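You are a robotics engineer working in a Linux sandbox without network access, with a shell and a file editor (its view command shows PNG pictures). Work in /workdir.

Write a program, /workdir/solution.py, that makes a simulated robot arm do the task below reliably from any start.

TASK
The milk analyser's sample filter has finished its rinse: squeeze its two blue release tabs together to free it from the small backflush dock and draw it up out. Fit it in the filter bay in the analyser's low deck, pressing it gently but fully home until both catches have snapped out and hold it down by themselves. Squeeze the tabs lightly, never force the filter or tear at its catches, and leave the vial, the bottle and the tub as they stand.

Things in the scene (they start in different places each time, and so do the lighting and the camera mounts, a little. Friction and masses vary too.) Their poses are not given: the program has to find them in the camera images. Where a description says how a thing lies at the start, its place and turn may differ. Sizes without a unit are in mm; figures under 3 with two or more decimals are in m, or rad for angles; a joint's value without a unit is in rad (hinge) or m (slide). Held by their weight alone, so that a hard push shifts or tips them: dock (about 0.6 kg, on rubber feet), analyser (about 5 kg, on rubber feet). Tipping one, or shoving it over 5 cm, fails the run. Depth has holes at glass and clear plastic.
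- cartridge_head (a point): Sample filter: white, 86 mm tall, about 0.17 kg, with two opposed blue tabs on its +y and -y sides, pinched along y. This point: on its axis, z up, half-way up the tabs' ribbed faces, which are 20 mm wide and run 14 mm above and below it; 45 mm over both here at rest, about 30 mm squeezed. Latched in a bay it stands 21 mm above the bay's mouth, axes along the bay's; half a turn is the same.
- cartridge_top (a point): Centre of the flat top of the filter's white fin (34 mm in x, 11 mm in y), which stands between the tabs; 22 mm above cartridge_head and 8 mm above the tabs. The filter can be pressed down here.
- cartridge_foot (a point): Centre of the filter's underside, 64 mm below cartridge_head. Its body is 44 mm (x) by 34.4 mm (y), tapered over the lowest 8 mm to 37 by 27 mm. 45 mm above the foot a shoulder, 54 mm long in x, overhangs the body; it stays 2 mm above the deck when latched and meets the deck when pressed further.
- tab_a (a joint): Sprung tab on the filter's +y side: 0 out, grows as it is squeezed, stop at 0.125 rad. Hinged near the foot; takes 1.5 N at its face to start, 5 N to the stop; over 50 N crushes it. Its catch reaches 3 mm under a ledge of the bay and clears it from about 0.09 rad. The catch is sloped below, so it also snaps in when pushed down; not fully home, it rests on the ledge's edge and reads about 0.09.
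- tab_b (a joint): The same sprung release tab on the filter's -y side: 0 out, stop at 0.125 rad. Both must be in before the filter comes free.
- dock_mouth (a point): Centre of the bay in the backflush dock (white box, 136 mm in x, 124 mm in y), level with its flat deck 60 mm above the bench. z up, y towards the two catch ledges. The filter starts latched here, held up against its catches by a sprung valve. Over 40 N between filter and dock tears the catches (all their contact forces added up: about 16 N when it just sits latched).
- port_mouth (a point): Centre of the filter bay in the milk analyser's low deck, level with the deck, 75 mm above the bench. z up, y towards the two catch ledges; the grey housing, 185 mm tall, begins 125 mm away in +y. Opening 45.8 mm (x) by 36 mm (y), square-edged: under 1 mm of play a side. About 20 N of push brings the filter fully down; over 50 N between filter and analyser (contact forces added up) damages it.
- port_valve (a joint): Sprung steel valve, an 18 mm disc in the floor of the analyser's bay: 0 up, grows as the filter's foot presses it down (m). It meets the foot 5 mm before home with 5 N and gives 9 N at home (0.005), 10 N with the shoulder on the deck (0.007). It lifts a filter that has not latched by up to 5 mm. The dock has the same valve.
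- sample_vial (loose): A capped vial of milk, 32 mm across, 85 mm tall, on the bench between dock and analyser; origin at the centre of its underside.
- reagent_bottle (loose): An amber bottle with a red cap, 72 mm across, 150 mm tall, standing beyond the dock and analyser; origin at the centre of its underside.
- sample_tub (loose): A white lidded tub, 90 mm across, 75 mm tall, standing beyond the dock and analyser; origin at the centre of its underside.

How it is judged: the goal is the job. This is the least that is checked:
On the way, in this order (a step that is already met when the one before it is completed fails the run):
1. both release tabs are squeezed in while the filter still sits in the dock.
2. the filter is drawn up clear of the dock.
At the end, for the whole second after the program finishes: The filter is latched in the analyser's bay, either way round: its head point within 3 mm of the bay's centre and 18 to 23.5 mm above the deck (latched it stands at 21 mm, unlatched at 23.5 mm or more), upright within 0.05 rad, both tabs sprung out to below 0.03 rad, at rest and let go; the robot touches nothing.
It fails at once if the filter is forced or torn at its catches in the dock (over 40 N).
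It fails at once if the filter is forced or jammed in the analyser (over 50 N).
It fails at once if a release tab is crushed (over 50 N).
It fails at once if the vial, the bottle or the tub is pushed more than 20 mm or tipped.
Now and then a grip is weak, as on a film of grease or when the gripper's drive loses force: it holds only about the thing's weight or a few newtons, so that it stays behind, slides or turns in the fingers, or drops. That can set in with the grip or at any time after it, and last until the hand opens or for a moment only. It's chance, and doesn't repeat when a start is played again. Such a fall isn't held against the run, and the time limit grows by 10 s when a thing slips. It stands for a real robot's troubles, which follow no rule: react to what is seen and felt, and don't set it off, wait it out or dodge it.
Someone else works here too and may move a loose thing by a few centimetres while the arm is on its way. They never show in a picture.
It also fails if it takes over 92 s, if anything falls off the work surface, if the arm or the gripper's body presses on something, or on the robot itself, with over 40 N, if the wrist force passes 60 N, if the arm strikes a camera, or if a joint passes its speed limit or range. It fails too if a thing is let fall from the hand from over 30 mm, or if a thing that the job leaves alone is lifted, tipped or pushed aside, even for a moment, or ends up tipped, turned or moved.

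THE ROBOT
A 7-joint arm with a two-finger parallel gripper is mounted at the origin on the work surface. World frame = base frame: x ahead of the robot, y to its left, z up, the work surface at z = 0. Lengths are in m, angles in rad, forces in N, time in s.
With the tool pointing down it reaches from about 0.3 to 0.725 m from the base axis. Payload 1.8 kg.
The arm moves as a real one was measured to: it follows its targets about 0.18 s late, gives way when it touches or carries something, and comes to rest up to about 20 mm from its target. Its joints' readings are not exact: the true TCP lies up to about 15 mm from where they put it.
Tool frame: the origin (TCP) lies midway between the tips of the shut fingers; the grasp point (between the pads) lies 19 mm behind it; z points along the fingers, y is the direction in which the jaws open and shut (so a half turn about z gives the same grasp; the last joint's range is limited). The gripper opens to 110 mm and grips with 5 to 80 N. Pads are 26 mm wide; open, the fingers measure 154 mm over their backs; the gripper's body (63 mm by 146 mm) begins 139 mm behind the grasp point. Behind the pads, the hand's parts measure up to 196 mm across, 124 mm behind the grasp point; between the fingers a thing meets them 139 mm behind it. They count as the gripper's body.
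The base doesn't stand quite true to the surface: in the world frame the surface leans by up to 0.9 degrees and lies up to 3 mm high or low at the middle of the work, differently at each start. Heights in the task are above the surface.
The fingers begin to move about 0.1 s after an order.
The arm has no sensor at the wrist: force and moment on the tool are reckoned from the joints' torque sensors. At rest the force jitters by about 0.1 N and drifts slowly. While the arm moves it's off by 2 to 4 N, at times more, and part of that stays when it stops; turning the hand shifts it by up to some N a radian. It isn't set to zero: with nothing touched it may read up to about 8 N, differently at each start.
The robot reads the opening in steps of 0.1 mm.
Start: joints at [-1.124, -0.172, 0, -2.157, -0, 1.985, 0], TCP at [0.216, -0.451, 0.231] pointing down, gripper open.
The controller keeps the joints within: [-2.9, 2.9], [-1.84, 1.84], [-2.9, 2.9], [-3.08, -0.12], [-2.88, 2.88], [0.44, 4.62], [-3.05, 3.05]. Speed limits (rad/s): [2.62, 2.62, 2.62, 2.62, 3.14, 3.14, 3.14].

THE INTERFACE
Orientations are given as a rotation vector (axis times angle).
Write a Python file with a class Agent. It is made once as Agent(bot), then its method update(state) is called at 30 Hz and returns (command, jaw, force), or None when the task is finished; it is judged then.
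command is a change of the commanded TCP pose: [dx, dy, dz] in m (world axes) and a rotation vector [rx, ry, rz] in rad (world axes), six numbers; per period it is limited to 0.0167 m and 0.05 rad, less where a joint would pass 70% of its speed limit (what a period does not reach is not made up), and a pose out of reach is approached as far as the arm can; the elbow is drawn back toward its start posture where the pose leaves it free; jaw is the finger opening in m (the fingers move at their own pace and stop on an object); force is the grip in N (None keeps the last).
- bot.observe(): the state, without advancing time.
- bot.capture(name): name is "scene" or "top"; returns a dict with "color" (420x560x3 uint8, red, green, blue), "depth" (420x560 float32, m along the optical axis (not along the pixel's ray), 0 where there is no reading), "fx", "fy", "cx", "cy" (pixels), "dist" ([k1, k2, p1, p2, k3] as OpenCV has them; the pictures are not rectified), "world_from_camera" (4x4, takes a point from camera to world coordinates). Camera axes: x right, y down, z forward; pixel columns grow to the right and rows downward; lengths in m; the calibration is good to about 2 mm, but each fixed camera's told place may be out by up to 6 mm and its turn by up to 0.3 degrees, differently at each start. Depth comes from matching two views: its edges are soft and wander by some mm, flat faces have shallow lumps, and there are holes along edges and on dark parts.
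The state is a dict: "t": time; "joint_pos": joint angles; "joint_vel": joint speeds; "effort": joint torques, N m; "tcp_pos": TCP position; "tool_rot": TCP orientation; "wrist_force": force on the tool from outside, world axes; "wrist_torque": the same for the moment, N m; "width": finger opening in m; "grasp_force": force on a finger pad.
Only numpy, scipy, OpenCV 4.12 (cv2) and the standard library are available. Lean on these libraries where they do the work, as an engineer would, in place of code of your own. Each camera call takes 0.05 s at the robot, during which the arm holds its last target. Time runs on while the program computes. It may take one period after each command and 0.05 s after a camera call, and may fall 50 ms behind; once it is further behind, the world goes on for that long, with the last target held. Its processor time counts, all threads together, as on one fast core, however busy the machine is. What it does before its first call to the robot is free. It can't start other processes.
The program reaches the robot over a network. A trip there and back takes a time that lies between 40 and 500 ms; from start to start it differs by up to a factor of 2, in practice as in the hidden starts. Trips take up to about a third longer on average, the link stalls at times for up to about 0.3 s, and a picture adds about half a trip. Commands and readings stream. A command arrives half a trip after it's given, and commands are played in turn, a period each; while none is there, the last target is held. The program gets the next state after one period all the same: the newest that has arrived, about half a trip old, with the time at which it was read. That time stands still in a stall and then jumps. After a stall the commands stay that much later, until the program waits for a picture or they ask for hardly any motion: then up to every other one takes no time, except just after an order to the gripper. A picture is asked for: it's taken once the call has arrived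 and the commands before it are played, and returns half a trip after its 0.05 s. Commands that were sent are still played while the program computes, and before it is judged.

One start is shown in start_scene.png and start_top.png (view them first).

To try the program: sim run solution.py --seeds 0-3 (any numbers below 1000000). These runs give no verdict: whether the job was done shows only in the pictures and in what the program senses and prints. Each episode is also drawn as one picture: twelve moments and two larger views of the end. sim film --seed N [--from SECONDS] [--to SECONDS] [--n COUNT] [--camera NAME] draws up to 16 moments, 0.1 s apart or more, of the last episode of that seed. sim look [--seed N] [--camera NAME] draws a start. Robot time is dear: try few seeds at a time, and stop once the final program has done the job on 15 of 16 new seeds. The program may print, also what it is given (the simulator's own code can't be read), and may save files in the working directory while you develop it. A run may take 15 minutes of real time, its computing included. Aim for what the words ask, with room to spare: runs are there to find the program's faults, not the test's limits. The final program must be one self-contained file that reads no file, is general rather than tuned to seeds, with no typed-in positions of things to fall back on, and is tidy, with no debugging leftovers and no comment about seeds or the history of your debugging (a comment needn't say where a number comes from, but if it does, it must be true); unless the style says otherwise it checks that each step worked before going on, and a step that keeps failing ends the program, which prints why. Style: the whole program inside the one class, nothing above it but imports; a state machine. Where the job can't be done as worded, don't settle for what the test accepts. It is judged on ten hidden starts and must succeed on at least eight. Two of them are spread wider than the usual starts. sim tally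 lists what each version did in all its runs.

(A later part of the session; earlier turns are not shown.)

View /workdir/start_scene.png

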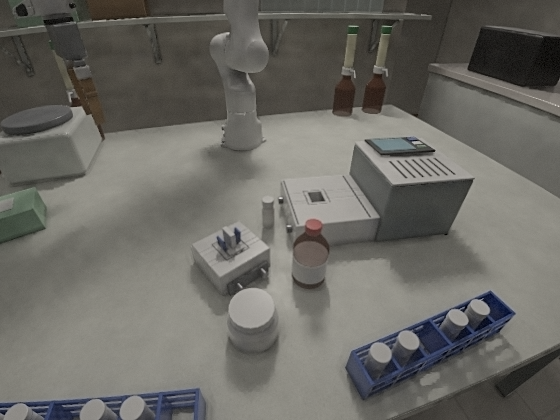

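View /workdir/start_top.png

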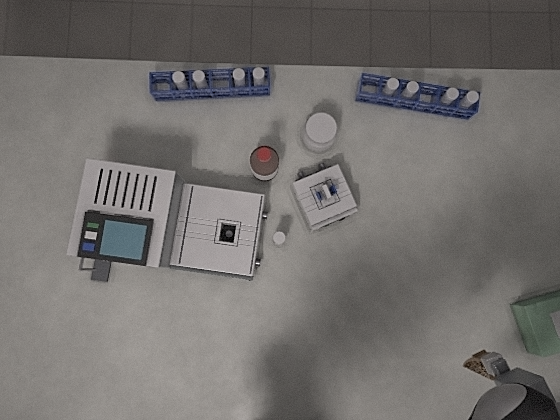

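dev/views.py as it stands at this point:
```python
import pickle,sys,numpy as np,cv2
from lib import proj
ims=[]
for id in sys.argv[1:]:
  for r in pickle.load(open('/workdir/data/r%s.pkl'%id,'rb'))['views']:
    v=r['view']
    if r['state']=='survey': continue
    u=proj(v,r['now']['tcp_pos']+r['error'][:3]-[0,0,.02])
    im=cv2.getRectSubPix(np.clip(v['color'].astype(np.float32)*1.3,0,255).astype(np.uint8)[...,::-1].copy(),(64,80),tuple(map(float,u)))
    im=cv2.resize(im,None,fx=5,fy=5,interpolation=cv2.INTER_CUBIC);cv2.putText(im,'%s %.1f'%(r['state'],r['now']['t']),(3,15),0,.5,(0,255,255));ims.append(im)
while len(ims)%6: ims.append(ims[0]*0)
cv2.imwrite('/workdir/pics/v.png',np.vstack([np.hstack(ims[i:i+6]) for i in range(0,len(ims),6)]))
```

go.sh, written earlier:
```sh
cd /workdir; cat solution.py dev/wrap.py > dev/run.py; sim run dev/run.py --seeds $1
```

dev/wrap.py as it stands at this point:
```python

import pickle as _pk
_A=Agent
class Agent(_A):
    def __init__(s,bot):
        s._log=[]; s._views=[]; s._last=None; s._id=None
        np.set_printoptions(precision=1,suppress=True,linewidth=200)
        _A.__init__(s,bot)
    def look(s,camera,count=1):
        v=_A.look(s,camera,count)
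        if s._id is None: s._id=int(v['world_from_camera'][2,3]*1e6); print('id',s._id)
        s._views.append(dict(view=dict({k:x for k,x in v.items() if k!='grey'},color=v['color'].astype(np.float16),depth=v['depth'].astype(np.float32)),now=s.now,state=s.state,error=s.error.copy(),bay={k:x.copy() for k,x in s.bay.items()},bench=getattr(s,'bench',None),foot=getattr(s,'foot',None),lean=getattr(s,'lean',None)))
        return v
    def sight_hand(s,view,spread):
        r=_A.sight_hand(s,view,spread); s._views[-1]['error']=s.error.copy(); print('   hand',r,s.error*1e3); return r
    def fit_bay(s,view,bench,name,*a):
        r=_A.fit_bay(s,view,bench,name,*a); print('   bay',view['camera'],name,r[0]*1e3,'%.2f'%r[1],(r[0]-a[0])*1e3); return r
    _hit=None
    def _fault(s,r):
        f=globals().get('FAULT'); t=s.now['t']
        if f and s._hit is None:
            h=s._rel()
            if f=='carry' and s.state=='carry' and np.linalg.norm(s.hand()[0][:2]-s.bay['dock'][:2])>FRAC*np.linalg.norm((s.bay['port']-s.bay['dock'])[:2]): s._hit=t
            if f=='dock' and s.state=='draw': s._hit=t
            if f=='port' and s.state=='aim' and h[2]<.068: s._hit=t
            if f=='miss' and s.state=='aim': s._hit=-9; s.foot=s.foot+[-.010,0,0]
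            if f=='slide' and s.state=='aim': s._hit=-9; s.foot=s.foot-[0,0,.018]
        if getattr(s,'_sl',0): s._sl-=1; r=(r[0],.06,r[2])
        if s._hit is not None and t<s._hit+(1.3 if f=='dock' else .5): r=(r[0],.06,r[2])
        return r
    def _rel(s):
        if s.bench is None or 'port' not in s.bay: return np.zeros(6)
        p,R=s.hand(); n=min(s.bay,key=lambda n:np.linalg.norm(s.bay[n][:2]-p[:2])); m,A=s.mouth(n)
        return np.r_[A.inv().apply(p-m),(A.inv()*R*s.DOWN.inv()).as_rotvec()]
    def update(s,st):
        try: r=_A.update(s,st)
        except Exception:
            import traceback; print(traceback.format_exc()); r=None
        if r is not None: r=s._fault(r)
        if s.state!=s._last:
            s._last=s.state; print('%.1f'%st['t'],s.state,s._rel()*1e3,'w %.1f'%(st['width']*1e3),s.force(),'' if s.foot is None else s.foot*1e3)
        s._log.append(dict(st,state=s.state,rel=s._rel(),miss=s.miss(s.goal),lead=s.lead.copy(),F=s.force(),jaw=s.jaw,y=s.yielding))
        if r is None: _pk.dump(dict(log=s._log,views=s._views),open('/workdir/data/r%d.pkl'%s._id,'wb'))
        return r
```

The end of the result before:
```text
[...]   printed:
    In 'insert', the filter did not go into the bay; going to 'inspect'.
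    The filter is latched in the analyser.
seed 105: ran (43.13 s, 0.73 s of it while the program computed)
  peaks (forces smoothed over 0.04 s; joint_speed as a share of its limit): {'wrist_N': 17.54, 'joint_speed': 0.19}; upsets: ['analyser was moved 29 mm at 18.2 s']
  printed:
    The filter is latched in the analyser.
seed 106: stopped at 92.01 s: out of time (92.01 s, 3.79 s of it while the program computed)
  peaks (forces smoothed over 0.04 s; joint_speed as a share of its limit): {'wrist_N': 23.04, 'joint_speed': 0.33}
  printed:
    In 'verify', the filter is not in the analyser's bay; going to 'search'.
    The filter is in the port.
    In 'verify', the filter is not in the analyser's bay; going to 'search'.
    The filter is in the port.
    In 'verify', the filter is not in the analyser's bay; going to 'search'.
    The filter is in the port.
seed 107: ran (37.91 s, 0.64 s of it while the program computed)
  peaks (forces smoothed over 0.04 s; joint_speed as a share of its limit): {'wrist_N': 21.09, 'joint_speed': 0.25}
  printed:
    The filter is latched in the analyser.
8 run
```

```bash
cd /workdir; cp solution.py dev/v2.py; (cat solution.py dev/wrap.py | sed "s/        if r is not None: r=s._fault(r)/        if s.state in ('search','inspect'): r=None/") > dev/run.py; for s in 102 104 106; do sim run dev/run.py --seeds $s > /tmp/o$s & done; wait; cat /tmp/o102 /tmp/o104 /tmp/o106 | grep -v survey; python3 dev/views.py $(cat /tmp/o102 /tmp/o104 /tmp/o106 | awk '$1=="id"{print $2}')
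```

View /workdir/pics/v.png

```text
seed 102: ran (43.03 s, 1.03 s of it while the program computed)
  peaks (forces smoothed over 0.04 s; joint_speed as a share of its limit): {'wrist_N': 19.56, 'joint_speed': 0.21}; upsets: ['analyser was moved 26 mm at 17.5 s']
  printed:
    id 1251688
       bay top port [518.8 171.5 220.3] 3.18 [  2.8   3.5 220.3]
       bay scene port [508.  167.  216.6] 1.53 [-10.8  -4.5  -3.8]
       bay top dock [ 493.9 -105.6 -204. ] 2.18 [  0.6   0.9 -33.4]
       bay scene dock [ 485.1 -111.7 -203.3] 0.86 [ 2.1 -1.5  0.7]
    0.0 approach [-193.2 -383.6  178.6  -10.7   -4.3 -920.1] w 110.5 [0. 0. 0.] 
       hand True [-10.5   4.3  -4.5  20.   11.4  -1.7]
    4.6 straddle [-9.9  2.6 79.7 22.1 19.5  2.7] w 66.0 [ 1.8 -0.9  0.7] 
       hand True [-13.3   2.7  -5.4  18.6  13.5  -2.7]
    11.7 squeeze [-3.6 -2.8 10.  -6.4  1.5 -2. ] w 66.0 [0.1 0.  0.6] 
    13.8 draw [-2.4 -1.4 15.  -7.2 -1.1  1.1] w 27.7 [-3.4  2.1  2.8] [ 2.3 -0.  53. ]
    15.6 carry [ -8.7  -2.8  55.4 -10.3   6.1  -2. ] w 27.6 [-1.4 -0.3 -1.6] [ 2.3 -0.  53. ]
    18.0 aim [-24.3 -46.1 105.6  -5.1 -13.1 -69.6] w 27.6 [-1.8 -1.7 -1.8] [ 2.3 -0.  53. ]
       bay scene port [483.5 175.2 217.9] 1.43 [-24.6   8.2   1.3]
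       hand True [-13.7  -0.1  -4.7   8.2  22.2  -2.2]
       hand True [-14.4  -1.4  -4.3   7.8  23.8  -1.9]
    26.9 insert [-1.   0.5 60.5  0.8  1.2  1.3] w 27.6 [-0.6  0.1  0.2] [ 2.3 -0.  53. ]
    30.1 release [-3.2 -1.1 16.8  2.6 -0.  -1.3] w 27.6 [ 0.7  0.  -0.1] [ 2.3 -0.  53. ]
    32.4 press [  5.5   1.   57.2   3.5 -15.9  -0.3] w 66.0 [-0.7 -1.6 -1.1] [ 2.3 -0.  53. ]
    40.3 verify [ 1.9  2.5 75.   0.8  4.7 -8.1] w 2.0 [-1.1  2.4  0.2] [ 2.3 -0.  53. ]
    The filter is latched in the analyser.
    40.7 None [  1.2   0.8  99.6   0.9   0.6 -11.6] w 2.0 [-0.5  1.4  0.6] [ 2.3 -0.  53. ]
seed 102 drawn, picture: /workdir/pics/film_47_102.png
1 run
seed 104: ran (43.0 s, 1.02 s of it while the program computed)
  peaks (forces smoothed over 0.04 s; joint_speed as a share of its limit): {'wrist_N': 19.75, 'joint_speed': 0.27}
  printed:
    id 1221739
       bay top port [505.7 167.4 205.4] 3.29 [  1.7   3.4 205.4]
       bay scene port [505.8 170.2 200.1] 1.72 [ 0.2  2.8 -5.3]
       bay top dock [ 645.7 -144.5 -371.7] 2.17 [-0.5  1.2 -9.4]
       bay scene dock [ 645.2 -143.9 -378.3] 1.05 [-0.7 -2.3 -6.6]
    0.0 approach [-289.8 -440.7  177.2    0.5   -3.  -752.3] w 110.5 [0. 0. 0.] 
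       hand True [-7.6  9.7 -9.3 16.9  4.7 -6.9]
    4.9 straddle [-6.1  4.3 71.4  1.4 11.3 -3.9] w 66.0 [0.4 0.9 0.3] 
       hand True [ -9.    8.4 -10.5  16.7   3.6  -6.7]
    12.3 squeeze [-0.6 -1.9  9.3 -1.6 -1.6  1. ] w 66.0 [ 0.4 -0.6 -0. ] 
    14.1 draw [-1.4  0.1 14.8  2.6 -2.2  0.5] w 27.7 [2.6 1.8 3.7] [ 1.3  0.  52.3]
    15.9 carry [-2.9 -1.5 61.6 -1.8  3.6 -0.3] w 27.7 [-0.2  0.6  0. ] [ 1.3  0.  52.3]
    18.7 aim [  6.4 -25.9 110.2   0.5  21.3 -51. ] w 27.7 [-0.2  0.6 -0.7] [ 1.3  0.  52.3]
       bay scene port [505.8 170.1 201.5] 1.68 [-0.1 -0.1  1.5]
       hand True [ -9.8   5.9 -10.    8.5  15.   -5.9]
       hand True [-10.5   4.6 -10.2   7.6  15.   -6.1]
    26.8 insert [-4.  -0.  59.7  0.   3.9  4.9] w 27.7 [ 0.1 -0.3  0. ] [ 1.3  0.  52.3]
    30.0 release [ 0.5 -1.4 15.8  2.   0.6 -4.2] w 27.7 [-1.4 -0.9  1.5] [ 1.3  0.  52.3]
    32.3 press [ -1.5   0.2  58.2   2.4 -21.8  -6.9] w 66.0 [-1.6 -0.9  2.5] [ 1.3  0.  52.3]
    40.4 verify [ 5.8  1.1 82.3  0.4 -8.4  0.6] w 2.0 [-0.1 -1.2 -0.6] [ 1.3  0.  52.3]
    The filter is latched in the analyser.
    40.8 None [ 1.5 -0.6 97.9 -0.9 -0.3  0.5] w 2.0 [1.1 0.5 0. ] [ 1.3  0.  52.3]
seed 104 drawn, picture: /workdir/pics/film_48_104.png
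1 run
seed 106: ran (43.18 s, 0.86 s of it while the program computed)
  peaks (forces smoothed over 0.04 s; joint_speed as a share of its limit): {'wrist_N': 20.38, 'joint_speed': 0.19}
  printed:
    id 1240389
       bay top port [425.  292.8 331.9] 3.12 [ -3.   -7.2 331.9]
       bay scene port [420.4 296.2 339.3] 1.79 [-4.6  3.4  7.4]
       bay top dock [ 550.8 -183.1  -41.2] 2.12 [ -0.2   2.9 -22.3]
       bay scene dock [ 552.  -181.8  -21.4] 1.20 [ 5.8 -2.1 19.7]
    0.0 approach [ -317.3  -280.2   174.6   -12.8     7.3 -1082.8] w 110.5 [-0.  0.  0.] 
       hand True [-5.   4.4 -1.7 17.4  1.7  2.2]
    4.5 straddle [-4.2  2.6 78.9 13.7  1.7  3.9] w 66.0 [-0.7 -1.7  2.7] 
       hand True [-6.9  3.4 -2.  16.9  4.   1.9]
    13.2 squeeze [-2.6 -0.2  8.  -1.1  2.4 -2.7] w 66.0 [0.5 0.1 0.3] 
    14.9 draw [-3.  -1.2 13.4 -2.5  2.5  0.1] w 27.3 [ 0.6 -2.6 -1.2] [ 3.1 -0.  51. ]
    16.8 carry [-5.4 -4.  61.4 -4.3  9.6 -0.1] w 27.3 [-3.9 -1.1 -5. ] [ 3.1 -0.  51. ]
    20.3 aim [ -17.4  -31.2  106.5    1.3    6.1 -197. ] w 27.3 [-1.6 -1.3 -3.2] [ 3.1 -0.  51. ]
       bay scene port [420.5 296.3 338. ] 1.75 [ 0.1  0.1 -1.2]
       hand True [-9.6 -5.1 -1.9  7.3 18.5  2.5]
    26.3 insert [-2.8  0.3 59.3  1.5  1.6  3.9] w 27.3 [ 0.1 -0.  -0.2] [ 3.1 -0.  51. ]
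    30.0 release [-5.2 -1.5 14.6  2.   4.7  5.9] w 27.3 [ 0.5 -3.   1.9] [ 3.1 -0.  51. ]
    32.5 press [  2.4   2.4  59.4   4.5 -16.1   9.9] w 66.0 [ 1.  -0.4  1.7] [ 3.1 -0.  51. ]
    40.7 verify [ 7.8  2.  86.2 -1.7  1.8 -7.5] w 2.0 [ 0.2 -0.4 -0.2] [ 3.1 -0.  51. ]
    In 'verify', the filter is not in the analyser's bay; going to 'search'.
    41.0 search [ 4.7  1.  98.6 -2.4  2.1 -7.8] w 2.0 [ 0.1 -1.9  0.8] [ 3.1 -0.  51. ]
seed 106 drawn, picture: /workdir/pics/film_46_106.png
1 run
```

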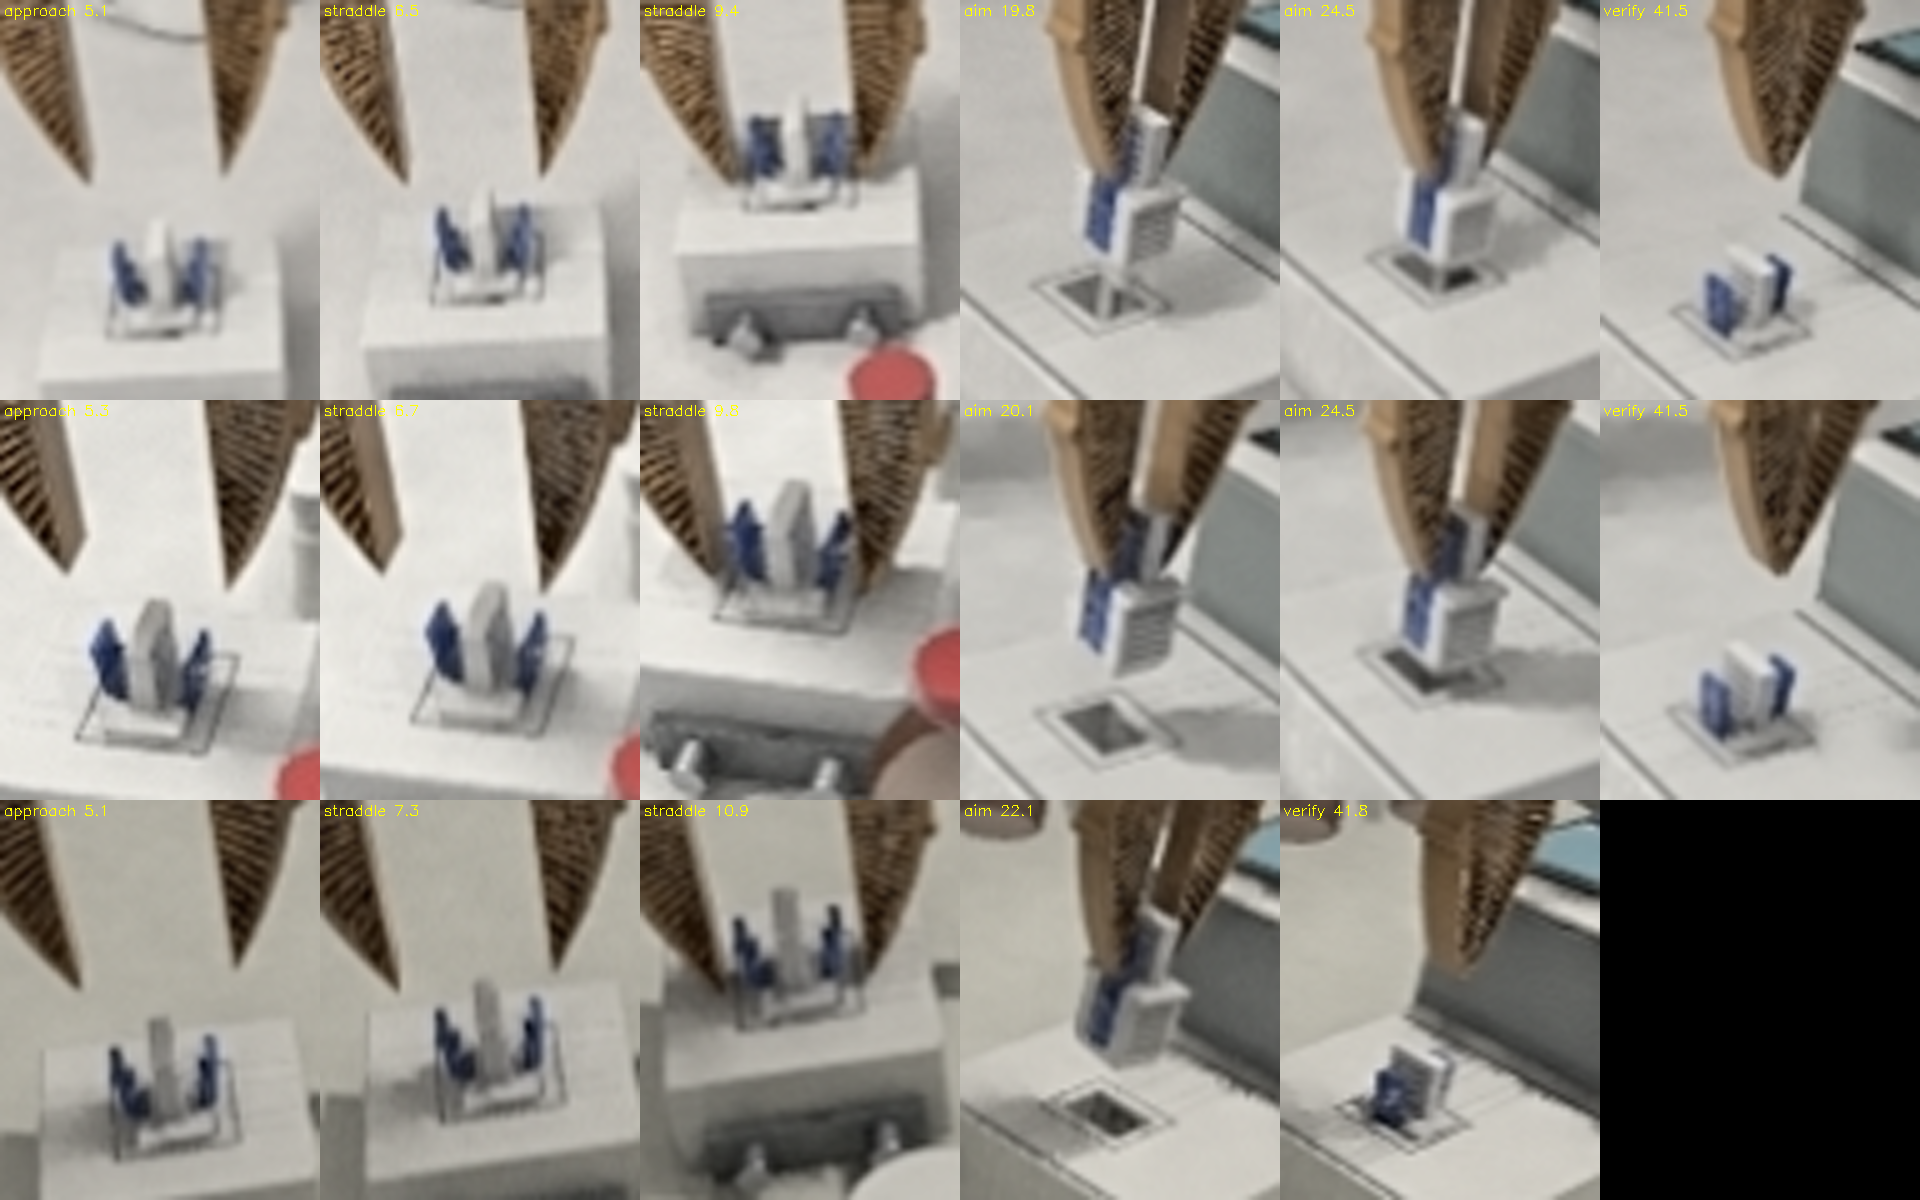

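```bash
cd /workdir && cat -n solution.py | sed -n 1,420p
```

```bash
cd /workdir && cat -n solution.py | sed -n 420,780p
```

```bash
cd /workdir && cat -n solution.py | sed -n 780,1100p; cat dev/a10.py dev/off.py dev/go.sh dev/wrap.py
```

```text
     1	import collections
     2	
     3	import cv2
     4	import numpy as np
     5	from scipy import ndimage, optimize
     6	from scipy.spatial.transform import Rotation as Rot
     7	
     8	
     9	class Agent:
    10	    """Moves the sample filter from its dock to the analyser's bay.
    11	
    12	    A state machine: each state is a generator that yields once a period and returns the next state's name.
    13	
    14	        survey > approach > straddle > squeeze > draw > carry > aim > insert > release > press > verify
    15	
    16	    After a slip, `search` finds the filter and leads to `regrip`, `stand_up` or `press`.
    17	    Poses are in the world frame as the scene camera sees it; `self.error` takes the arm's readings there.
    18	    """
    19	
    20	    DT = 1 / 30
    21	    DOWN = Rot.from_rotvec([np.pi, 0, 0])
    22	    FOOT_DEPTH = 0.043      # a latched filter's foot below the deck
    23	    FIN_HEIGHT = 0.043      # a latched filter's top above the deck
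    24	    GRIP_HEIGHT = 0.009     # fingertips above the deck when they start to pinch the tabs
    25	    TOUCH_HEIGHT = 0.0015   # the TCP's height over a surface that the fingertips touch
    26	    TRAVEL_HEIGHT = 0.24
    27	    JAW_CLEAR = 0.066
    28	    GRIP_FORCE = 15.0
    29	
    30	    # Marks on the deck round a bay: (axis across the mark, place, half length, kind).
    31	    LINE, HOLE, RIM = 0, 1, 2
    32	    FRAME = [(0, 0.030, 0.026, LINE), (0, -0.030, 0.026, LINE), (1, 0.028, 0.028, LINE), (1, -0.028, 0.028, LINE)]
    33	    MARKS = {
    34	        "dock": FRAME + [(0, 0.058, 0.055, RIM), (0, -0.058, 0.055, RIM),
    35	                         (1, 0.062, 0.05, RIM), (1, -0.062, 0.05, RIM)],
    36	        "port": FRAME + [(0, 0.0229, 0.015, HOLE), (0, -0.0229, 0.015, HOLE), (1, 0.018, 0.02, HOLE),
    37	                         (1, -0.018, 0.02, HOLE), (1, -0.0685, 0.085, LINE), (1, 0.1025, 0.085, LINE)],
    38	    }
    39	    DECK_EXTENT = {"dock": ([-0.058, -0.062], [0.058, 0.062]), "port": ([-0.1, -0.075], [0.1, 0.125])}
    40	
    41	    # The hand's look, as distances behind the fingertips and from the tool's axis.
    42	    FINGER_BACK = ([0, 0.015, 0.030, 0.050, 0.072, 0.120], [0.0016, 0.0095, 0.0169, 0.0252, 0.0326, 0.040])
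    43	    FINGER_HALF, FINGER_ROOT = 0.0125, 0.1186
    44	    BODY_FACE, BODY_START = 0.0243, 0.1584
    45	
    46	    # Shades in a drawing of the filter; 0, 1 and 2 are its white faces across x, y and z.
    47	    BLUE, SLOT, BACKDROP = 3, 4, 5
    48	    # How the filter can rest: (rotation with its head towards +x, height of the foot's centre).
    49	    RESTS = {
    50	        "upright": (Rot.identity(), 0.0),
    51	        "on an end": (Rot.from_euler("y", np.pi / 2 - 0.135), 0.021),
    52	        "on a tab": (Rot.from_euler("zy", [np.pi / 2, np.pi / 2 - 0.11]), 0.0163),
    53	    }
    54	
    55	    def __init__(self, bot):
    56	        self.bot = bot
    57	        self.now = bot.observe()
    58	        self.fresh = True
    59	        self.readings = collections.deque([self.now] * 7, maxlen=7)
    60	
    61	        # The scene. "loose" is an imagined bay in which a filter standing elsewhere would sit latched.
    62	        self.bay = {}
    63	        self.deck = {"dock": 0.060, "port": 0.075}
    64	        self.bench = self.top_bench = self.top_shift = self.eye = None
    65	        self.docked_tabs = self.obstacles = self.fallen = None
    66	        self.rays = {}
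    67	
    68	        # The hand: the error of its readings, and the held filter's foot and lean in the tool frame.
    69	        self.error, self.error_azimuth = np.zeros(6), None
    70	        self.source, self.foot, self.lean = "dock", None, None
    71	
    72	        # The arm's control.
    73	        self.park = (self.now["tcp_pos"].copy(), Rot.from_rotvec(self.now["tool_rot"]))
    74	        self.goal = self.sent = self.park
    75	        self.goals = collections.deque([self.goal] * 9, maxlen=9)    # as long as the arm lags
    76	        self.lead, self.free_lead = np.zeros(6), np.zeros(2)
    77	        self.zero = self.now["wrist_force"].copy()
    78	        self.yielding = self.pushing = False
    79	        self.jaw = self.JAW_CLEAR
    80	
    81	        self.failures = collections.Counter()
    82	        self.state = "survey"
    83	        self.step = self.survey()
    84	
    85	    def update(self, state):
    86	        self.fresh = state["t"] > self.now["t"]
    87	        self.now = state
    88	        if self.fresh:
    89	            self.readings.append(state)
    90	        while True:
    91	            try:
    92	                next(self.step)
    93	                return self.command(), self.jaw, self.GRIP_FORCE
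    94	            except StopIteration as end:
    95	                self.state = end.value
    96	                if self.state is None:
    97	                    return None
    98	                self.step = getattr(self, self.state)()
    99	
   100	    def give_up(self, why):
   101	        print(f"Stopped in '{self.state}': {why}.")
   102	
   103	    def retry(self, state, why, limit=3):
   104	        self.failures[why] += 1
   105	        if self.failures[why] > limit:
   106	            return self.give_up(why)
   107	        print(f"In '{self.state}', {why}; going to '{state}'.")
   108	        return state
   109	
   110	    # ------------------------------------------------------------------ the job's states
   111	
   112	    def survey(self):
   113	        """Find both bays from above, and tie the top camera's picture to the scene camera's."""
   114	        yield from self.clear_view()
   115	        top, scene = self.look("top", 3), self.look("scene", 2)
   116	        cloud = self.cloud(top)
   117	        self.top_bench, self.bench = self.fit_bench(cloud), self.fit_bench(self.cloud(scene))
   118	        self.eye = scene["world_from_camera"][:3, 3]
   119	        guess = np.r_[self.spot_bay(top, cloud, "port"), 0]
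   120	        from_top, quality = self.fit_bay(top, self.top_bench, "port", guess, 0.009, 1.4)
   121	        self.bay["port"] = from_top
   122	        if quality < 1.0 or not self.sight_port(scene):
   123	            return self.retry("survey", "the analyser's bay is not to be seen")
   124	        self.top_shift = np.r_[self.bay["port"][:2] - from_top[:2], 0]
   125	        if not self.sight_dock(top, scene, self.spot_bay(top, cloud, "dock")):
   126	            return self.retry("survey", "the filter is not to be seen in the dock")
   127	        self.map_obstacles(top)
   128	        return "approach"
   129	
   130	    def approach(self):
   131	        """Hover over the dock and sight both it and the hand."""
   132	        self.jaw = self.JAW_CLEAR
   133	        yield from self.move(*self.facing(*self.over("dock", 0.14)), speed=0.3)
   134	        yield from self.move(*self.facing(*self.over("dock", 0.085)), speed=0.08)
   135	        yield from self.settle(0.004, 1.0)
   136	        view = self.look("scene", 2)
   137	        if self.dock_moved(view):
   138	            return self.retry("survey", "the dock has moved")
   139	        if not self.sight_hand(view, [0.015] * 3 + [0.015, 0.012, 0.008]):
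   140	            return self.retry("approach", "the hand is not to be seen")
   141	        return "straddle"
   142	
   143	    def straddle(self):
   144	        """Lower the open fingers round the tabs and feel for the deck, which fixes the hand's height."""
   145	        yield from self.move(*self.over("dock", 0.065), speed=0.06)
   146	        yield from self.settle(0.003, 1.5)
   147	        if self.dock_moved(self.look("scene")):
   148	            return self.retry("survey", "the dock has moved")
   149	        self.tare()
   150	        yield from self.move(*self.over("dock", 0.012), speed=0.05, until=self.bumped)
   151	        yield from self.push("dock", 6, floor=-0.010, speed=0.015)
   152	        height = self.height("dock") - self.TOUCH_HEIGHT
   153	        if abs(height) > 0.007:
   154	            yield from self.back_off("dock", 0.085)
   155	            return self.retry("approach", "the fingers did not come down on the dock's deck")
   156	        self.error[2] -= height
   157	        if abs(self.obliqueness(*self.hand())) < 0.95:
   158	            self.sight_hand(self.look("scene", 2), [0.004, 0.004, 0.0006, 0.006, 0.006, 0.004])
   159	        yield from self.back_off("dock", self.GRIP_HEIGHT)
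   160	        yield from self.settle(0.0012, 2.0)
   161	        self.source = "dock"
   162	        return "squeeze"
   163	
   164	    def squeeze(self):
   165	        """Pinch the tabs slowly, letting the hand centre itself on them."""
   166	        self.tare()
   167	        self.yielding = True
   168	        start = self.height(self.source)
   169	        yield from self.ramp_jaw(0.050, 0.08)
   170	        yield from self.ramp_jaw(0.020, 0.025)
   171	        self.jaw = 0.0
   172	        for _ in self.wait(1.2):
   173	            yield
   174	            if self.squeezed() and abs(self.readings[0]["width"] - self.now["width"]) < 0.0003:
   175	                break
   176	        if not self.squeezed():
   177	            return self.retry("search", "the tabs are not squeezed in")
   178	        # The dock's valve pushes the freed filter up, and a sound grip passes that on to the arm.
   179	        rise = self.height(self.source) - start
   180	        if self.source == "dock" and rise < 0.0015 and self.force()[2] < 3:
   181	            return self.retry("search", "the filter slid up between the fingers")
   182	        position, rotation = self.hand()
   183	        mouth, axes = self.mouth(self.source)
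   184	        self.foot = rotation.inv().apply(mouth + axes.apply([0, 0, rise - self.FOOT_DEPTH]) - position) * [1, 0, 1]
   185	        self.lean = Rot.from_rotvec(((axes * self.DOWN).inv() * rotation).as_rotvec() * [0, 1, 0])
   186	        return "draw"
   187	
   188	    def draw(self):
   189	        """Draw the filter straight up, for as long as the tabs stay in and nothing holds it back."""
   190	        def amiss():
   191	            return not self.squeezed() or self.force()[2] < -9
   192	
   193	        start, rotation = self.goal
   194	        low = self.height(self.source)
   195	        yield from self.glide(start + self.mouth(self.source)[1].apply([0, 0, 0.06]), rotation, 0.035, until=amiss)
   196	        if amiss() and self.height(self.source) < low + 0.035:
   197	            if self.now["width"] > 0.02:
   198	                yield from self.push(self.source, 5, floor=low + 0.004, speed=0.03)
   199	            return self.retry("search", "the filter did not come up with the hand")
   200	        self.yielding = False
   201	        return "carry"
   202	
   203	    def carry(self):
   204	        """Take the filter over whatever stands on the way to the analyser's bay."""
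   205	        start, end = self.mouth(self.source)[0], self.mouth("port")[0]
   206	        height = max(self.tallest_between(start, end) + 0.035, end[2] + 0.045, start[2] + 0.02)
   207	        for pose, speed in ((self.foot_over(self.source, height - start[2]), 0.1),
   208	                            (self.facing(*self.foot_over("port", height - end[2])), 0.18)):
   209	            yield from self.move(*pose, speed=speed, until=self.empty)
   210	        return self.retry("search", "the filter has left the hand") if self.empty() else "aim"
   211	
   212	    def aim(self):
   213	        """Sight the bay and the hand afresh, and line the foot up just above the mouth."""
   214	        def amiss():
   215	            return self.bumped() or self.empty()
   216	
   217	        yield from self.move(*self.facing(*self.foot_over("port", 0.045)), speed=0.08)
   218	        yield from self.settle(0.004, 1.0)
   219	        self.tare()
   220	        view = self.look("scene", 2)
   221	        if self.empty():
   222	            return self.retry("search", "the filter has left the hand")
   223	        if not self.sight_port(view):
   224	            return self.retry("aim", "the analyser's bay is not to be seen")
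   225	        if not self.sight_hand(view, [0.006, 0.006, 0.0008, 0.006, 0.006, 0.004]):
   226	            return self.retry("aim", "the hand is not to be seen")
   227	        yield from self.move(*self.foot_over("port", 0.040), speed=0.06, until=amiss)
   228	        yield from self.move(*self.foot_over("port", 0.012), speed=0.04, until=amiss)
   229	        yield from self.settle(0.0015, 2.5)
   230	        if abs(self.obliqueness(*self.hand())) < 0.95:
   231	            self.sight_hand(self.look("scene", 2), [0.002, 0.002, 0.0005, 0.003, 0.003, 0.002])
   232	        yield from self.move(*self.foot_over("port", 0.008), speed=0.02, until=amiss)
   233	        yield from self.settle(0.001, 2.0)
   234	        return "insert"
   235	
   236	    def insert(self):
   237	        """Lower the filter on to the valve, letting its tapered foot guide the hand."""
   238	        if not self.bumped():
   239	            self.tare()
   240	        yield from self.push("port", 8, floor=self.foot[2] + 0.001, speed=0.012, until=self.empty)
   241	        self.yielding = True
   242	        yield from self.push("port", 8, floor=max(self.foot[2] - 0.036, 0.008), speed=0.02, until=self.empty)
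   243	        if self.now["width"] < 0.02:
   244	            return self.retry("search", "the fingers have lost the tabs")
   245	        if self.height("port") > self.foot[2] - 0.020:
   246	            yield from self.back_off("port", self.foot[2] + 0.03)
   247	            return self.retry("inspect", "the filter did not go into the bay")
   248	        return "release"
   249	
   250	    def release(self):
   251	        """Let go of the tabs and rise clear of them."""
   252	        yield from self.wait(0.2)
   253	        yield from self.unload()
   254	        yield from self.ramp_jaw(self.JAW_CLEAR, 0.07)
   255	        yield from self.wait(0.2)
   256	        yield from self.back_off("port", self.FIN_HEIGHT + 0.03)
   257	        return "press"
   258	
   259	    def press(self):
   260	        """Press the filter home by its fin, with the fingers shut."""
   261	        self.jaw = 0.002
   262	        yield from self.move(*self.over("port", self.FIN_HEIGHT + 0.022), speed=0.05)
   263	        yield from self.settle(0.0015, 2.0)
   264	        self.tare()
   265	        yield from self.push("port", 5, floor=self.FIN_HEIGHT + 0.008, speed=0.015)
   266	        self.yielding = True
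   267	        force = 21 if self.failures["a catch has not snapped out"] else 18
   268	        yield from self.push("port", force, floor=self.FIN_HEIGHT - 0.009, speed=0.018)
   269	        yield from self.wait(0.2)
   270	        yield from self.back_off("port", 0.10)
   271	        return "verify"
   272	
   273	    def verify(self):
   274	        """See that the filter stands in the bay with both tabs out."""
   275	        yield from self.wait(0.4)
   276	        view = self.look("scene", 3)
   277	        tabs = self.spot_tabs(view, self.bench, self.bay["port"], 0.06, self.deck["port"])
   278	        if tabs is None or np.linalg.norm((tabs - self.bay["port"])[:2]) > 0.02:
   279	            return self.retry("search", "the filter is not in the analyser's bay")
   280	        if not self.latched(view):
   281	            self.sight_port(view)
   282	            self.sight_hand(view, [0.003, 0.003, 0.001, 0.004, 0.004, 0.003])
   283	            return self.retry("press", "a catch has not snapped out")
   284	        print("The filter is latched in the analyser.")
   285	        return None
   286	
   287	    # ------------------------------------------------------------------ states that recover
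   288	
   289	    def inspect(self):
   290	        """Show the held filter's side to the camera, to see whether it has slid or turned in the fingers."""
   291	        yield from self.move(*self.facing(*self.foot_over("port", 0.06), 0.85), speed=0.06)
   292	        yield from self.settle(0.004, 1.0)
   293	        view = self.look("scene", 3)
   294	        if self.empty():
   295	            return self.retry("search", "the filter has left the hand")
   296	        self.sight_hand(view, [0.003, 0.003, 0.001, 0.004, 0.004, 0.003])
   297	        self.sight_held(view)
   298	        return "aim"
   299	
   300	    def search(self):
   301	        """Clear the view, and find where and how the filter has come to rest."""
   302	        self.jaw = self.JAW_CLEAR
   303	        yield from self.wait(0.5)
   304	        yield from self.clear_view()
   305	        top, scene = self.look("top", 3), self.look("scene", 2)
   306	        self.sight_port(scene)
   307	        spot = self.spot_filter(top)
   308	        if spot is None:
   309	            return self.retry("search", "the filter is nowhere to be seen", 1)
   310	        if np.linalg.norm((spot - self.bay["dock"])[:2]) < 0.03:
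   311	            self.sight_dock(top, scene, spot)
   312	        rest, position, rotation = self.fit_filter(top, scene, spot)
   313	        self.map_obstacles(top, (position, position + rotation.apply([0, 0, 0.086])))
   314	        print(f"The filter is {rest}.")
   315	        if rest == "in the port":
   316	            yield from self.sight_over("port", 0.09)
   317	            return "press"
   318	        if rest in ("upright", "in the dock"):
   319	            yaw = rotation.as_euler("zyx")[0] - self.azimuth(position)
   320	            self.bay["loose"] = np.r_[position[:2], (yaw + np.pi / 2) % np.pi - np.pi / 2 + self.azimuth(position)]
   321	            self.deck["loose"] = position[2] - self.level(self.bench, position) + self.FOOT_DEPTH
   322	            return "regrip"
   323	        self.fallen = position, rotation
   324	        self.jaw = 0.050 if rest == "on a tab" else 0.062    # across the fin, or across the tabs
   325	        return "stand_up"
   326	
   327	    def regrip(self):
   328	        """Bring the open fingers round the tabs of the standing filter."""
   329	        if not self.has_room(*self.over("loose", self.GRIP_HEIGHT)):
   330	            return self.give_up("there is no room for the fingers round the filter")
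   331	        yield from self.sight_over("loose", 0.085)
   332	        yield from self.move(*self.over("loose", 0.065), speed=0.06)
   333	        yield from self.settle(0.002, 2.0)
   334	        self.tare()
   335	        yield from self.move(*self.over("loose", self.GRIP_HEIGHT + 0.001), speed=0.04, until=self.bumped)
   336	        yield from self.settle(0.0012, 2.0)
   337	        if self.height("loose") > self.GRIP_HEIGHT + 0.008:
   338	            return self.retry("search", "the fingers did not come down round the tabs")
   339	        self.source = "loose"
   340	        return "squeeze"
   341	
   342	    def stand_up(self):
   343	        """Pick the fallen filter up by its head and stand it on a clear piece of bench."""
   344	        plan = self.plan_standing()
   345	        if plan is None:
   346	            return self.give_up("the filter lies where the hand has no room to stand it up")
   347	        (pick, pick_rotation), (place, place_rotation) = plan
   348	        over_pick, over_place = (np.r_[point[:2], self.TRAVEL_HEIGHT] for point in (pick, place))
   349	        yield from self.move(over_pick, self.upright_hand(pick), speed=0.35)
   350	        yield from self.settle(0.005, 0.6)
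   351	        self.sight_hand(self.look("scene"), [0.006, 0.006, 0.001, 0.006, 0.006, 0.004])
   352	        yield from self.move(over_pick, pick_rotation, speed=0.1)
   353	        yield from self.move(pick + [0, 0, 0.06], pick_rotation, speed=0.15)
   354	        yield from self.settle(0.002, 1.5)
   355	        self.tare()
   356	        yield from self.move(pick, pick_rotation, speed=0.06, until=self.bumped)
   357	        yield from self.settle(0.002, 1.0)
   358	        yield from self.ramp_jaw(0.02, 0.06)
   359	        self.jaw = 0.0
   360	        yield from self.wait(0.5)
   361	        if not 0.02 < self.now["width"] < 0.04:
   362	            return self.retry("search", "the fingers missed the fallen filter")
   363	        for pose, speed in (((over_pick, pick_rotation), 0.15),
   364	                            (((over_pick + over_place) / 2, self.upright_hand(place)), 0.2),
   365	                            ((over_place, place_rotation), 0.2), ((place + [0, 0, 0.018], place_rotation), 0.13)):
   366	            yield from self.move(*pose, speed=speed, until=self.empty)
   367	        yield from self.settle(0.003, 1.0)
   368	        self.tare()
   369	        self.bay["loose"], self.deck["loose"] = np.r_[place[:2], 0], place[2] - self.level(self.bench, place)
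   370	        yield from self.push("loose", 6, floor=-0.02, speed=0.02, until=self.empty)
   371	        yield from self.unload()
   372	        yield from self.ramp_jaw(0.060, 0.08)
   373	        return self.retry("search", "the filter had to be stood up", 2)
   374	
   375	    def clear_view(self):
   376	        """Take the arm up and back to where it started."""
   377	        if np.linalg.norm(self.goal[0] - self.park[0]) > 0.01:
   378	            yield from self.back_off("port", self.TRAVEL_HEIGHT - self.deck["port"], speed=0.15)
   379	            yield from self.glide(*self.park, 0.35)
   380	            yield from self.wait(0.3)
   381	
   382	    def sight_over(self, name, height):
   383	        """Fly to a height over a bay and sight the hand there."""
   384	        position, rotation = self.facing(*self.over(name, height))
   385	        yield from self.move(np.r_[position[:2], self.TRAVEL_HEIGHT], rotation, speed=0.35)
   386	        yield from self.move(position, rotation, speed=0.12)
   387	        yield from self.settle(0.004, 1.0)
   388	        self.sight_hand(self.look("scene", 2), [0.006, 0.006, 0.001, 0.006, 0.006, 0.004])
   389	
   390	    def plan_standing(self):
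   391	        """Hand poses to pick the fallen filter and to stand it; the quarter turn is shared between the two."""
   392	        foot, rotation = self.fallen
   393	        axis = rotation.apply([0, 0, 1])
   394	        heading = self.azimuth(axis)
   395	        righting = Rot.align_vectors([0, 0, 1], axis)[0]
   396	        half_turn = Rot.from_euler("z", np.pi if np.cos(heading - self.azimuth(foot)) < -0.96 else 0)
   397	        tall = self.obstacles[self.obstacles[:, 2] - self.level(self.bench, self.obstacles) > 0.015, :2]
   398	        spots = [radius * np.array([np.cos(angle), np.sin(angle)])
   399	                 for radius in (0.36, 0.44, 0.52) for angle in np.arange(-0.75, 0.6, 0.15)]
   400	        spots = [spot for spot in spots if np.linalg.norm(tall - spot, axis=1).min() > 0.085]
   401	        spots.sort(key=lambda spot: np.linalg.norm(spot - foot[:2]))
   402	        for lean in (0.75, 0.5, 0.25, 0):
   403	            grip = Rot.from_euler("yz", [lean, heading]) * self.DOWN * half_turn
   404	            pick = foot + 0.069 * axis + grip.apply([0, 0, 0.008])
   405	            if not self.has_room(pick, grip):
   406	                continue
   407	            for spot in spots:
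   408	                for side in (1, -1):
   409	                    turn = Rot.from_euler("z", self.azimuth(spot) + side * np.pi / 2 - heading) * righting
   410	                    place = np.r_[spot, self.level(self.bench, spot)] + turn.apply(pick - foot)
   411	                    if self.has_room(place, turn * grip):
   412	                        return (pick, grip), (place, turn * grip)
   413	        return None
   414	
   415	    # ------------------------------------------------------------------ geometry
   416	
   417	    def hand(self):
   418	        """The hand's true pose."""
   419	        rotation = Rot.from_rotvec(self.error[3:]) * Rot.from_rotvec(self.now["tool_rot"])
   420	        return self.now["tcp_pos"] + self.error[:3], rotation
```

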